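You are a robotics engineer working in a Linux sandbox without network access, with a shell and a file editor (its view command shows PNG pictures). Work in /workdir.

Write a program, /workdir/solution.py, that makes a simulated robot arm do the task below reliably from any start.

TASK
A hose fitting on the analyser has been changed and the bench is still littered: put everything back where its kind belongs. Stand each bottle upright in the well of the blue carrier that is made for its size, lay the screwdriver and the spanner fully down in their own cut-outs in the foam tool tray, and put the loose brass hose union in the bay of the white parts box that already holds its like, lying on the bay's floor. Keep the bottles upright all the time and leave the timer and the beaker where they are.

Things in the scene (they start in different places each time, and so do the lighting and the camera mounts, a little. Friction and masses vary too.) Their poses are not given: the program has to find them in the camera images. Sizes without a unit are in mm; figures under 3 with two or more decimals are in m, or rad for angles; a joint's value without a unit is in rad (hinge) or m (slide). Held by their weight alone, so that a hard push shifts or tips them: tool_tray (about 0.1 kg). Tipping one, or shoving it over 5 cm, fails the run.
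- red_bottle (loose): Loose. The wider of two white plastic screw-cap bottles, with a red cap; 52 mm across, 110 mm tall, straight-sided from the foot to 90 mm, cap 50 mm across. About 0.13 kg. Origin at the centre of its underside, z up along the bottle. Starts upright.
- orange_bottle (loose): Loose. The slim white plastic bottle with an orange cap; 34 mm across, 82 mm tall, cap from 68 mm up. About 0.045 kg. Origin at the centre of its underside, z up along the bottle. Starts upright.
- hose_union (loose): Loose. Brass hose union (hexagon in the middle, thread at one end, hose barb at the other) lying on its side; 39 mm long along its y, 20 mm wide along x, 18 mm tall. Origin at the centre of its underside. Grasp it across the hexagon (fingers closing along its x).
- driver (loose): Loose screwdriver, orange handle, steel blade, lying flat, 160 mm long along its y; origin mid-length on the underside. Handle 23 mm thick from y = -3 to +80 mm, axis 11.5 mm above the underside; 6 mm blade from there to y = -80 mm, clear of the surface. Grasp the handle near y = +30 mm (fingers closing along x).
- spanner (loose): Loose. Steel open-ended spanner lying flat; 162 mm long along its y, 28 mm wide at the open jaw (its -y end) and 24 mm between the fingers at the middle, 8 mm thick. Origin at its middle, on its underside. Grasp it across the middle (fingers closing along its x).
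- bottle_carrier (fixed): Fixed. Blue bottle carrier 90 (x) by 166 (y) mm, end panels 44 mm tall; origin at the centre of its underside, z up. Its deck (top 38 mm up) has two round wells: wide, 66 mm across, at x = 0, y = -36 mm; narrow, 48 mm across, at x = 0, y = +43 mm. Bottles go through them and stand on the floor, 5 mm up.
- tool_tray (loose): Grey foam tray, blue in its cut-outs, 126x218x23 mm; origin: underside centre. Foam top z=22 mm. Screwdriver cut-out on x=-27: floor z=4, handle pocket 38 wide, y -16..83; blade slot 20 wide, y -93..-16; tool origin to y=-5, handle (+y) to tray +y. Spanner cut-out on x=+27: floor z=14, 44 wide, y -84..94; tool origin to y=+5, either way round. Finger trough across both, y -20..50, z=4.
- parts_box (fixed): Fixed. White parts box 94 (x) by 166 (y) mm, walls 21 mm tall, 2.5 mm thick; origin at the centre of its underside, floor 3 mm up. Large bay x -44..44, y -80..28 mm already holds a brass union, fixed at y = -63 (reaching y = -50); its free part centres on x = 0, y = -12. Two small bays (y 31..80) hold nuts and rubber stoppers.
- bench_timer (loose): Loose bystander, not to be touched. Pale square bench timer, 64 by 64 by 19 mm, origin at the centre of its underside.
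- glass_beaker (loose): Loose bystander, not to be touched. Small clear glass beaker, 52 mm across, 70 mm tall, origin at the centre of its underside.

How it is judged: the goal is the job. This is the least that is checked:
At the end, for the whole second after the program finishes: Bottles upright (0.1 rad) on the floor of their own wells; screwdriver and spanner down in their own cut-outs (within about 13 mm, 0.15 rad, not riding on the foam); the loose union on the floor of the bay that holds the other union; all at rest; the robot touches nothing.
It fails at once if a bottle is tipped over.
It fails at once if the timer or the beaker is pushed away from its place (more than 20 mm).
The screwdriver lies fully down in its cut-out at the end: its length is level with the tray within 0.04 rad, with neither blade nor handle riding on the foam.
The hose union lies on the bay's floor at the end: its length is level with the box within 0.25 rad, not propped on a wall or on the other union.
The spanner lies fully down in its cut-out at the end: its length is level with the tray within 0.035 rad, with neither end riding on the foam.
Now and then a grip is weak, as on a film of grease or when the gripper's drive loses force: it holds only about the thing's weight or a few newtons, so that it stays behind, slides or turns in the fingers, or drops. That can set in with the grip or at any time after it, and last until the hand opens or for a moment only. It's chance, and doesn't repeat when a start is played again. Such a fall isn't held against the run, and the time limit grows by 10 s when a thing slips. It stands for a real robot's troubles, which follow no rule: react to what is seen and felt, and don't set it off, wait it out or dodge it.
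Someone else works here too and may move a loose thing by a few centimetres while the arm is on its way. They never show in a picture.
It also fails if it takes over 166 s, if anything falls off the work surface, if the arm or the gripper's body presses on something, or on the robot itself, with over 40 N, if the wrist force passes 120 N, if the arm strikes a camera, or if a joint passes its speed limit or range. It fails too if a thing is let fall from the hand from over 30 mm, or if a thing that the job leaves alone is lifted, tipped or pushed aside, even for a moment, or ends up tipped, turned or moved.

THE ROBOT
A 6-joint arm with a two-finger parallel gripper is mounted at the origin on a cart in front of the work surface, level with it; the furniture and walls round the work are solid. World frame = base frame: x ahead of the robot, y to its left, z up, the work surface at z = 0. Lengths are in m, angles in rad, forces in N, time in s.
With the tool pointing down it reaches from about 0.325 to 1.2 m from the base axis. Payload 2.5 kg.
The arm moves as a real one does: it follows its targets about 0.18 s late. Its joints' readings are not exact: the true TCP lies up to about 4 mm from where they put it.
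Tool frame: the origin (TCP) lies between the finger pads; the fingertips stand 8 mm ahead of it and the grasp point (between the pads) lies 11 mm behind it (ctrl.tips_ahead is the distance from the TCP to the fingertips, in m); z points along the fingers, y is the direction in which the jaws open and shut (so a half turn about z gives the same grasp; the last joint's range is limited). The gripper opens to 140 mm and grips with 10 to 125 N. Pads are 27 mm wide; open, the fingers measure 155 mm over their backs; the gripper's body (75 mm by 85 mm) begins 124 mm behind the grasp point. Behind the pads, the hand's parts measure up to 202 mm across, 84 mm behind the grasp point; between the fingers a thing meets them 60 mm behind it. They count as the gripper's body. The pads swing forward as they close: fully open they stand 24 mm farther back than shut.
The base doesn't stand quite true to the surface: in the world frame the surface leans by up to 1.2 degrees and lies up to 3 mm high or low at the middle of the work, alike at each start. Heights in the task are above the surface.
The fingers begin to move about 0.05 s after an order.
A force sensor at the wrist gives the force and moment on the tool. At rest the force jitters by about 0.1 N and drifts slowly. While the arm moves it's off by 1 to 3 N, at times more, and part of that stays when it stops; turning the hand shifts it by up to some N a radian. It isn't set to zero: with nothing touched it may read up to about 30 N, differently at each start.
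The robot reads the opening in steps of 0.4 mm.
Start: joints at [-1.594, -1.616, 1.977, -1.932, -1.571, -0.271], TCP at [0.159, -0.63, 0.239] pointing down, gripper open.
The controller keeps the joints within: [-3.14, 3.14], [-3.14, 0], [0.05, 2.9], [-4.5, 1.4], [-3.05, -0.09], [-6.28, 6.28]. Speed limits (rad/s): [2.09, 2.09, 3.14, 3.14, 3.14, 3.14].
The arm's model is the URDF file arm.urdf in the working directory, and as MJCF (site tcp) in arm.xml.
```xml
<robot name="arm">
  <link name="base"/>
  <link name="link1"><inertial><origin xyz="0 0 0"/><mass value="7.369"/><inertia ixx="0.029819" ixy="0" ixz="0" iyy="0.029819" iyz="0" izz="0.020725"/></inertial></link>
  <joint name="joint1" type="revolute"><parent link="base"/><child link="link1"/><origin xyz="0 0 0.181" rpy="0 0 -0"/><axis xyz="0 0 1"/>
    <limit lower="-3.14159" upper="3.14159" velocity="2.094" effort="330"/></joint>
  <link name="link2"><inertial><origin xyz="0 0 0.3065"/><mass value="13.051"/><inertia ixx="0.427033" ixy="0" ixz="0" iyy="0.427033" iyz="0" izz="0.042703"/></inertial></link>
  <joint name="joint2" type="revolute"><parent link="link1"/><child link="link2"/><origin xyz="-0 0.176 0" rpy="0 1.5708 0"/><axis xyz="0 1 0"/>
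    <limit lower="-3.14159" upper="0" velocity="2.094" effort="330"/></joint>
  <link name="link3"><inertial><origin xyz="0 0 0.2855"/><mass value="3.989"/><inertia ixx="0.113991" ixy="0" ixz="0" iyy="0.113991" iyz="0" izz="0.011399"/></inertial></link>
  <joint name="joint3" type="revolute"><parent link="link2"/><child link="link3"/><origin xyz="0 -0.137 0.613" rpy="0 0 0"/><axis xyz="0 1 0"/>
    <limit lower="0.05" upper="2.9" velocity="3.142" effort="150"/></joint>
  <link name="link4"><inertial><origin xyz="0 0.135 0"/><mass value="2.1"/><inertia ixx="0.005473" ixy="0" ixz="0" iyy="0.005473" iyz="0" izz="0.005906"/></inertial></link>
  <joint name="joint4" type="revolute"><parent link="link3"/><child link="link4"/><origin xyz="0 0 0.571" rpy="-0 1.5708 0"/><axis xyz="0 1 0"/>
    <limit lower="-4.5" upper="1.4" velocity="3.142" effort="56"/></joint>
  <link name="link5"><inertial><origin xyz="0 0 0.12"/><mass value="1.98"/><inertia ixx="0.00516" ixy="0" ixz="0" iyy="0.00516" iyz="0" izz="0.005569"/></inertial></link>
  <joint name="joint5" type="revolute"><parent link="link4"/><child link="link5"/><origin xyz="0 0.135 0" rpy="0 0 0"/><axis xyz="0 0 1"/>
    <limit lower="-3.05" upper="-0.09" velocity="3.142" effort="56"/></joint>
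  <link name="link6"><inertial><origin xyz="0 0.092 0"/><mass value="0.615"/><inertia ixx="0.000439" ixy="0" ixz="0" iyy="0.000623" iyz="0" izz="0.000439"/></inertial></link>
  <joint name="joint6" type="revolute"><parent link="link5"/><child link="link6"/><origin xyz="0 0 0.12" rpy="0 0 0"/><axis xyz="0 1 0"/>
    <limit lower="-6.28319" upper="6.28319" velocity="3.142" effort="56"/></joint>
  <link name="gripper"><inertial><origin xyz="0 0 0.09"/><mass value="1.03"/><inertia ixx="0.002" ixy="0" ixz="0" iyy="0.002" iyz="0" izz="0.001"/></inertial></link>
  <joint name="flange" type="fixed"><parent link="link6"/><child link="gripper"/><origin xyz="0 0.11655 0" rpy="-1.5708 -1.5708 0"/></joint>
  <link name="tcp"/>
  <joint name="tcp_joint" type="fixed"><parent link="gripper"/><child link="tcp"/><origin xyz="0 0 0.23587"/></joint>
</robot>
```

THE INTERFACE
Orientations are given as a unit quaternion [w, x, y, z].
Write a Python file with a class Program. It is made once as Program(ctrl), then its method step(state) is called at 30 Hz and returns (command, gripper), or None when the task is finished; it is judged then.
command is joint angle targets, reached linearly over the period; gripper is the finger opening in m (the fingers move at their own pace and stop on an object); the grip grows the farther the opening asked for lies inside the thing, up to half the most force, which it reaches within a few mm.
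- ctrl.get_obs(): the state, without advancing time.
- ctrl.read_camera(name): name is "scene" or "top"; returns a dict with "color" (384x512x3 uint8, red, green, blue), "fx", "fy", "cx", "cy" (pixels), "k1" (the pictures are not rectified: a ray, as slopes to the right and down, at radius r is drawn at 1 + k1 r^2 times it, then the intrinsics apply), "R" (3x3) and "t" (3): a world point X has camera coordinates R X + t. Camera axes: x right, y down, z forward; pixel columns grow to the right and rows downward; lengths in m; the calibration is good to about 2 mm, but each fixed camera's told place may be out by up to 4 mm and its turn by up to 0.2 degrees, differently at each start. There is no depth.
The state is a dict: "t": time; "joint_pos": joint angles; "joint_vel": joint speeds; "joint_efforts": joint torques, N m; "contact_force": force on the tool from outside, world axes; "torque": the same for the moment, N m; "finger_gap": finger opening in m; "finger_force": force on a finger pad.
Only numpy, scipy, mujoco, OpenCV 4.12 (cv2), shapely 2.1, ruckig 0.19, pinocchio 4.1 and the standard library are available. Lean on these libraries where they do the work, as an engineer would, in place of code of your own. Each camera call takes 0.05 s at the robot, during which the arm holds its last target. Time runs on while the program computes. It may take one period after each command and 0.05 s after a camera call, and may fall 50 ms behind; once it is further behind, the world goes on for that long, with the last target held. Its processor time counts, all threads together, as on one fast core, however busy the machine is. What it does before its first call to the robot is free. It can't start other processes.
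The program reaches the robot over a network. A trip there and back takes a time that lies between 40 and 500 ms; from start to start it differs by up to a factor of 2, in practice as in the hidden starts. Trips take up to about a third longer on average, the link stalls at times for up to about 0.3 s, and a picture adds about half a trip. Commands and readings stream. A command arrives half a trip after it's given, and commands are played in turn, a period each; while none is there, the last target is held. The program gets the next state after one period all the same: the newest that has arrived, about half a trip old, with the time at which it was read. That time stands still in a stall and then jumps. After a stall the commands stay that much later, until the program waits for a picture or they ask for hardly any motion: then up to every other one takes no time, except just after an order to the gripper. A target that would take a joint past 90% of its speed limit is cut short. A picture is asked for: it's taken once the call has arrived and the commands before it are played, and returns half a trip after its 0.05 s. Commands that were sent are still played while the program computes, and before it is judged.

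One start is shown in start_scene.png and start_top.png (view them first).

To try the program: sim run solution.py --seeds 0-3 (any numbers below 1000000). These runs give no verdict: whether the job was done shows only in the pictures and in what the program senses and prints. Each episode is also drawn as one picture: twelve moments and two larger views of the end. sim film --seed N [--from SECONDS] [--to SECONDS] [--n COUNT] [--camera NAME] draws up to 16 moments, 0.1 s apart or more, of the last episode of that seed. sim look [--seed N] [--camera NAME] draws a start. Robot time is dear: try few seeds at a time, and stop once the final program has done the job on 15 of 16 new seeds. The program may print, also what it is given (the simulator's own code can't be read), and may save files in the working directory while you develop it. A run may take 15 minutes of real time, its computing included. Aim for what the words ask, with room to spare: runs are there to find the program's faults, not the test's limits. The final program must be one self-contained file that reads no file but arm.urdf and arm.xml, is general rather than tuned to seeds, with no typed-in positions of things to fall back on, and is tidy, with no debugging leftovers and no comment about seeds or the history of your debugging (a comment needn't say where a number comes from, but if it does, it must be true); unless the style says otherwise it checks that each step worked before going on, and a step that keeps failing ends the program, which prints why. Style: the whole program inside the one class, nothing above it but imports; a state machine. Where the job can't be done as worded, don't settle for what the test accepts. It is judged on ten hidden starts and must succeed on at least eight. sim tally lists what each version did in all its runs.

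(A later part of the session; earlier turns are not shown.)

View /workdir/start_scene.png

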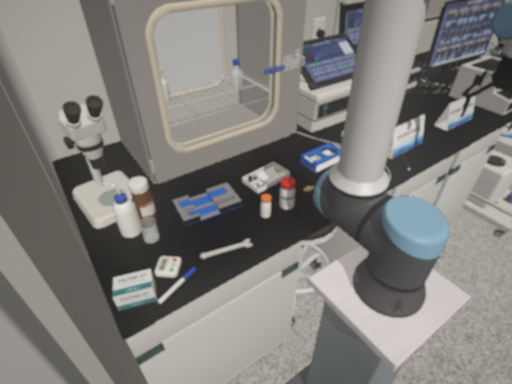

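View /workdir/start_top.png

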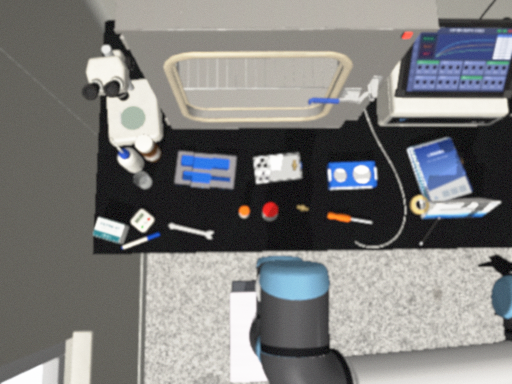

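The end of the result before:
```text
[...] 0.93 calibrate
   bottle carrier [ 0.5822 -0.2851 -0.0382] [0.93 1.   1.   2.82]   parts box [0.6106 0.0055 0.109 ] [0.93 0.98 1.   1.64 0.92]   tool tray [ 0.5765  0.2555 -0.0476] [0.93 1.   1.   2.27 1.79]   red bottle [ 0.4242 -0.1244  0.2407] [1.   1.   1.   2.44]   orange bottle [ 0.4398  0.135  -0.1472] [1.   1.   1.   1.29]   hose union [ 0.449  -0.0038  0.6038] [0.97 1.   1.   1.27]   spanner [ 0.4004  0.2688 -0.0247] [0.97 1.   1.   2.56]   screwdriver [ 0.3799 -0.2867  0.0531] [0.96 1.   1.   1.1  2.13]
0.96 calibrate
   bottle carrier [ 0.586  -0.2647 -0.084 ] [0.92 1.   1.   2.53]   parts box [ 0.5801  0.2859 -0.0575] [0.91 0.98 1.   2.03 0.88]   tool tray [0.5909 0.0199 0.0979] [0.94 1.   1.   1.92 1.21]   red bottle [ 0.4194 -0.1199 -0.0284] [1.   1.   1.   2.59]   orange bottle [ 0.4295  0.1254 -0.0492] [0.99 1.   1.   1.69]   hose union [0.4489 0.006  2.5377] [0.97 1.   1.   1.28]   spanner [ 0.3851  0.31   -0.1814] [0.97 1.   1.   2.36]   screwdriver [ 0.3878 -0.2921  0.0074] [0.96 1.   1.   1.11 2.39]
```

```bash
cd /workdir; time sim run dev.py --seeds 0-3
```

```text
seed 0: stopped at 58.06 s: the arm or the gripper's body pressed on something with over 40 N (gripper body on test_chamber_c10) (58.06 s, 1.31 s of it while the program computed)
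  peaks (forces smoothed over 0.04 s; joint_speed as a share of its limit): {'wrist_N': 128.25, 'joint_speed': 0.58}
  printed:
    log 937028735
       4.0 s  camera-to-arm offset [0.5 1.2] mm
         [early 0.9]
      16.0 s  the orange bottle is in place, off by (-0.1, -1.3) mm, 0.00 rad
         [weak True at 21.02 carry ff 47.8]
         [early 1.5]
         [weak False at 29.22 release ff 45.5]
      31.5 s  the red bottle is in place, off by (-1.9, 0.4) mm, 0.00 rad
         [early 1.1]
      47.5 s  the tool tray has moved by 192 mm
      47.5 s  the hose union is in place, off by (-0.0, -2.4) mm, 0.04 rad
      56.8 s  the tool tray has moved by 88 mm
seed 1: ran (97.63 s, 2.37 s of it while the program computed)
  peaks (forces smoothed over 0.04 s; joint_speed as a share of its limit): {'wrist_N': 19.85, 'joint_speed': 0.58}
  printed:
    log 890954422
       3.9 s  camera-to-arm offset [-4.4  3.7] mm
         [early 1.1]
      15.8 s  the red bottle is in place, off by (1.2, -0.1) mm, 0.00 rad
         [weak True at 25.19 lower ff 25.8]
         [early 0.8]
         [weak False at 25.73 release ff 61.2]
      28.1 s  the orange bottle is in place, off by (0.3, 0.0) mm, 0.00 rad
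         [early 1.2]
      44.6 s  the hose union is in place, off by (-1.9, 1.7) mm, 0.02 rad
         [early 0.9]
      59.5 s  the screwdriver is in place, off by (-1.5, 1.6) mm, -0.02 rad
         [early 1.0]
      74.7 s  spanner: it is not in place, off by (-1.4, 9.1) mm, -0.02 rad
         [early -9.1]
      93.4 s  the spanner is in place, off by (-1.5, 3.5) mm, -0.02 rad
      95.6 s  finished: red bottle off by (1.2, -0.1) mm, 0.00 rad; orange bottle off by (-0.1, 0.0) mm, 0.00 rad; hose union off by (-1.8, 1.7) mm, -0.01 rad; spanner off by (-0.5, -2.3) mm, -0.00 rad; screwdriver off by (-1.3, 0.5) mm, -0.01 rad
seed 2: stopped at 78.58 s: the force at the wrist passed 120 N (78.58 s, 2.62 s of it while the program computed)
  peaks (forces smoothed over 0.04 s; joint_speed as a share of its limit): {'wrist_N': 122.73, 'joint_speed': 0.58}; upsets: ['red_bottle was moved 19 mm at 3.4 s']
  printed:
    log 896353046
       4.0 s  camera-to-arm offset [1.  2.9] mm
       5.4 s  the red bottle has moved by 19 mm
         [early 1.3]
      17.2 s  the tool tray has moved by 202 mm
      17.2 s  the red bottle is in place, off by (-0.0, -0.5) mm, 0.00 rad
         [early 1.2]
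      32.2 s  the tool tray has moved by 148 mm
      32.2 s  the orange bottle is in place, off by (-0.1, -2.1) mm, 0.00 rad
      39.7 s  hose union: the grip is only 21 N
      43.7 s  the tool tray has moved by 117 mm
      50.6 s  hose union: the grip is only 2 N
      54.6 s  the tool tray has moved by 148 mm
         [early 1.0]
      69.5 s  the tool tray has moved by 141 mm
      69.5 s  the hose union is in place, off by (0.7, 0.0) mm, -0.03 rad
      77.5 s  the tool tray has moved by 148 mm
seed 3: ran (82.97 s, 2.18 s of it while the program computed)
  peaks (forces smoothed over 0.04 s; joint_speed as a share of its limit): {'wrist_N': 20.95, 'joint_speed': 0.6}; upsets: ['red_bottle was moved 25 mm at 3.2 s']
  printed:
    log 158278494
       3.9 s  camera-to-arm offset [-1.5 -1.7] mm
         [early 0.8]
      16.8 s  the orange bottle is in place, off by (-0.6, -1.3) mm, 0.00 rad
      18.3 s  the red bottle has moved by 25 mm
         [early 0.8]
      31.5 s  the red bottle is in place, off by (1.2, 0.6) mm, 0.00 rad
         [early 1.1]
      47.3 s  the hose union is in place, off by (-1.7, -1.4) mm, -0.06 rad
         [early 0.9]
      62.4 s  the screwdriver is in place, off by (0.5, 0.8) mm, 0.00 rad
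         [early 1.0]
      78.8 s  the spanner is in place, off by (-0.4, 2.2) mm, -0.02 rad
      80.9 s  finished: red bottle off by (1.2, 0.5) mm, 0.00 rad; orange bottle off by (-0.7, -0.1) mm, 0.00 rad; hose union off by (-1.5, -1.3) mm, -0.03 rad; spanner off by (0.6, 2.3) mm, -0.01 rad; screwdriver off by (0.6, 0.5) mm, -0.00 rad
seed 0 drawn, picture: /workdir/pics/film_31_0.png
seed 1 drawn, picture: /workdir/pics/film_31_1.png
seed 2 drawn, picture: /workdir/pics/film_31_2.png
seed 3 drawn, picture: /workdir/pics/film_31_3.png
4 run

real	1m51.185s
user	0m0.022s
sys	0m0.005s
```

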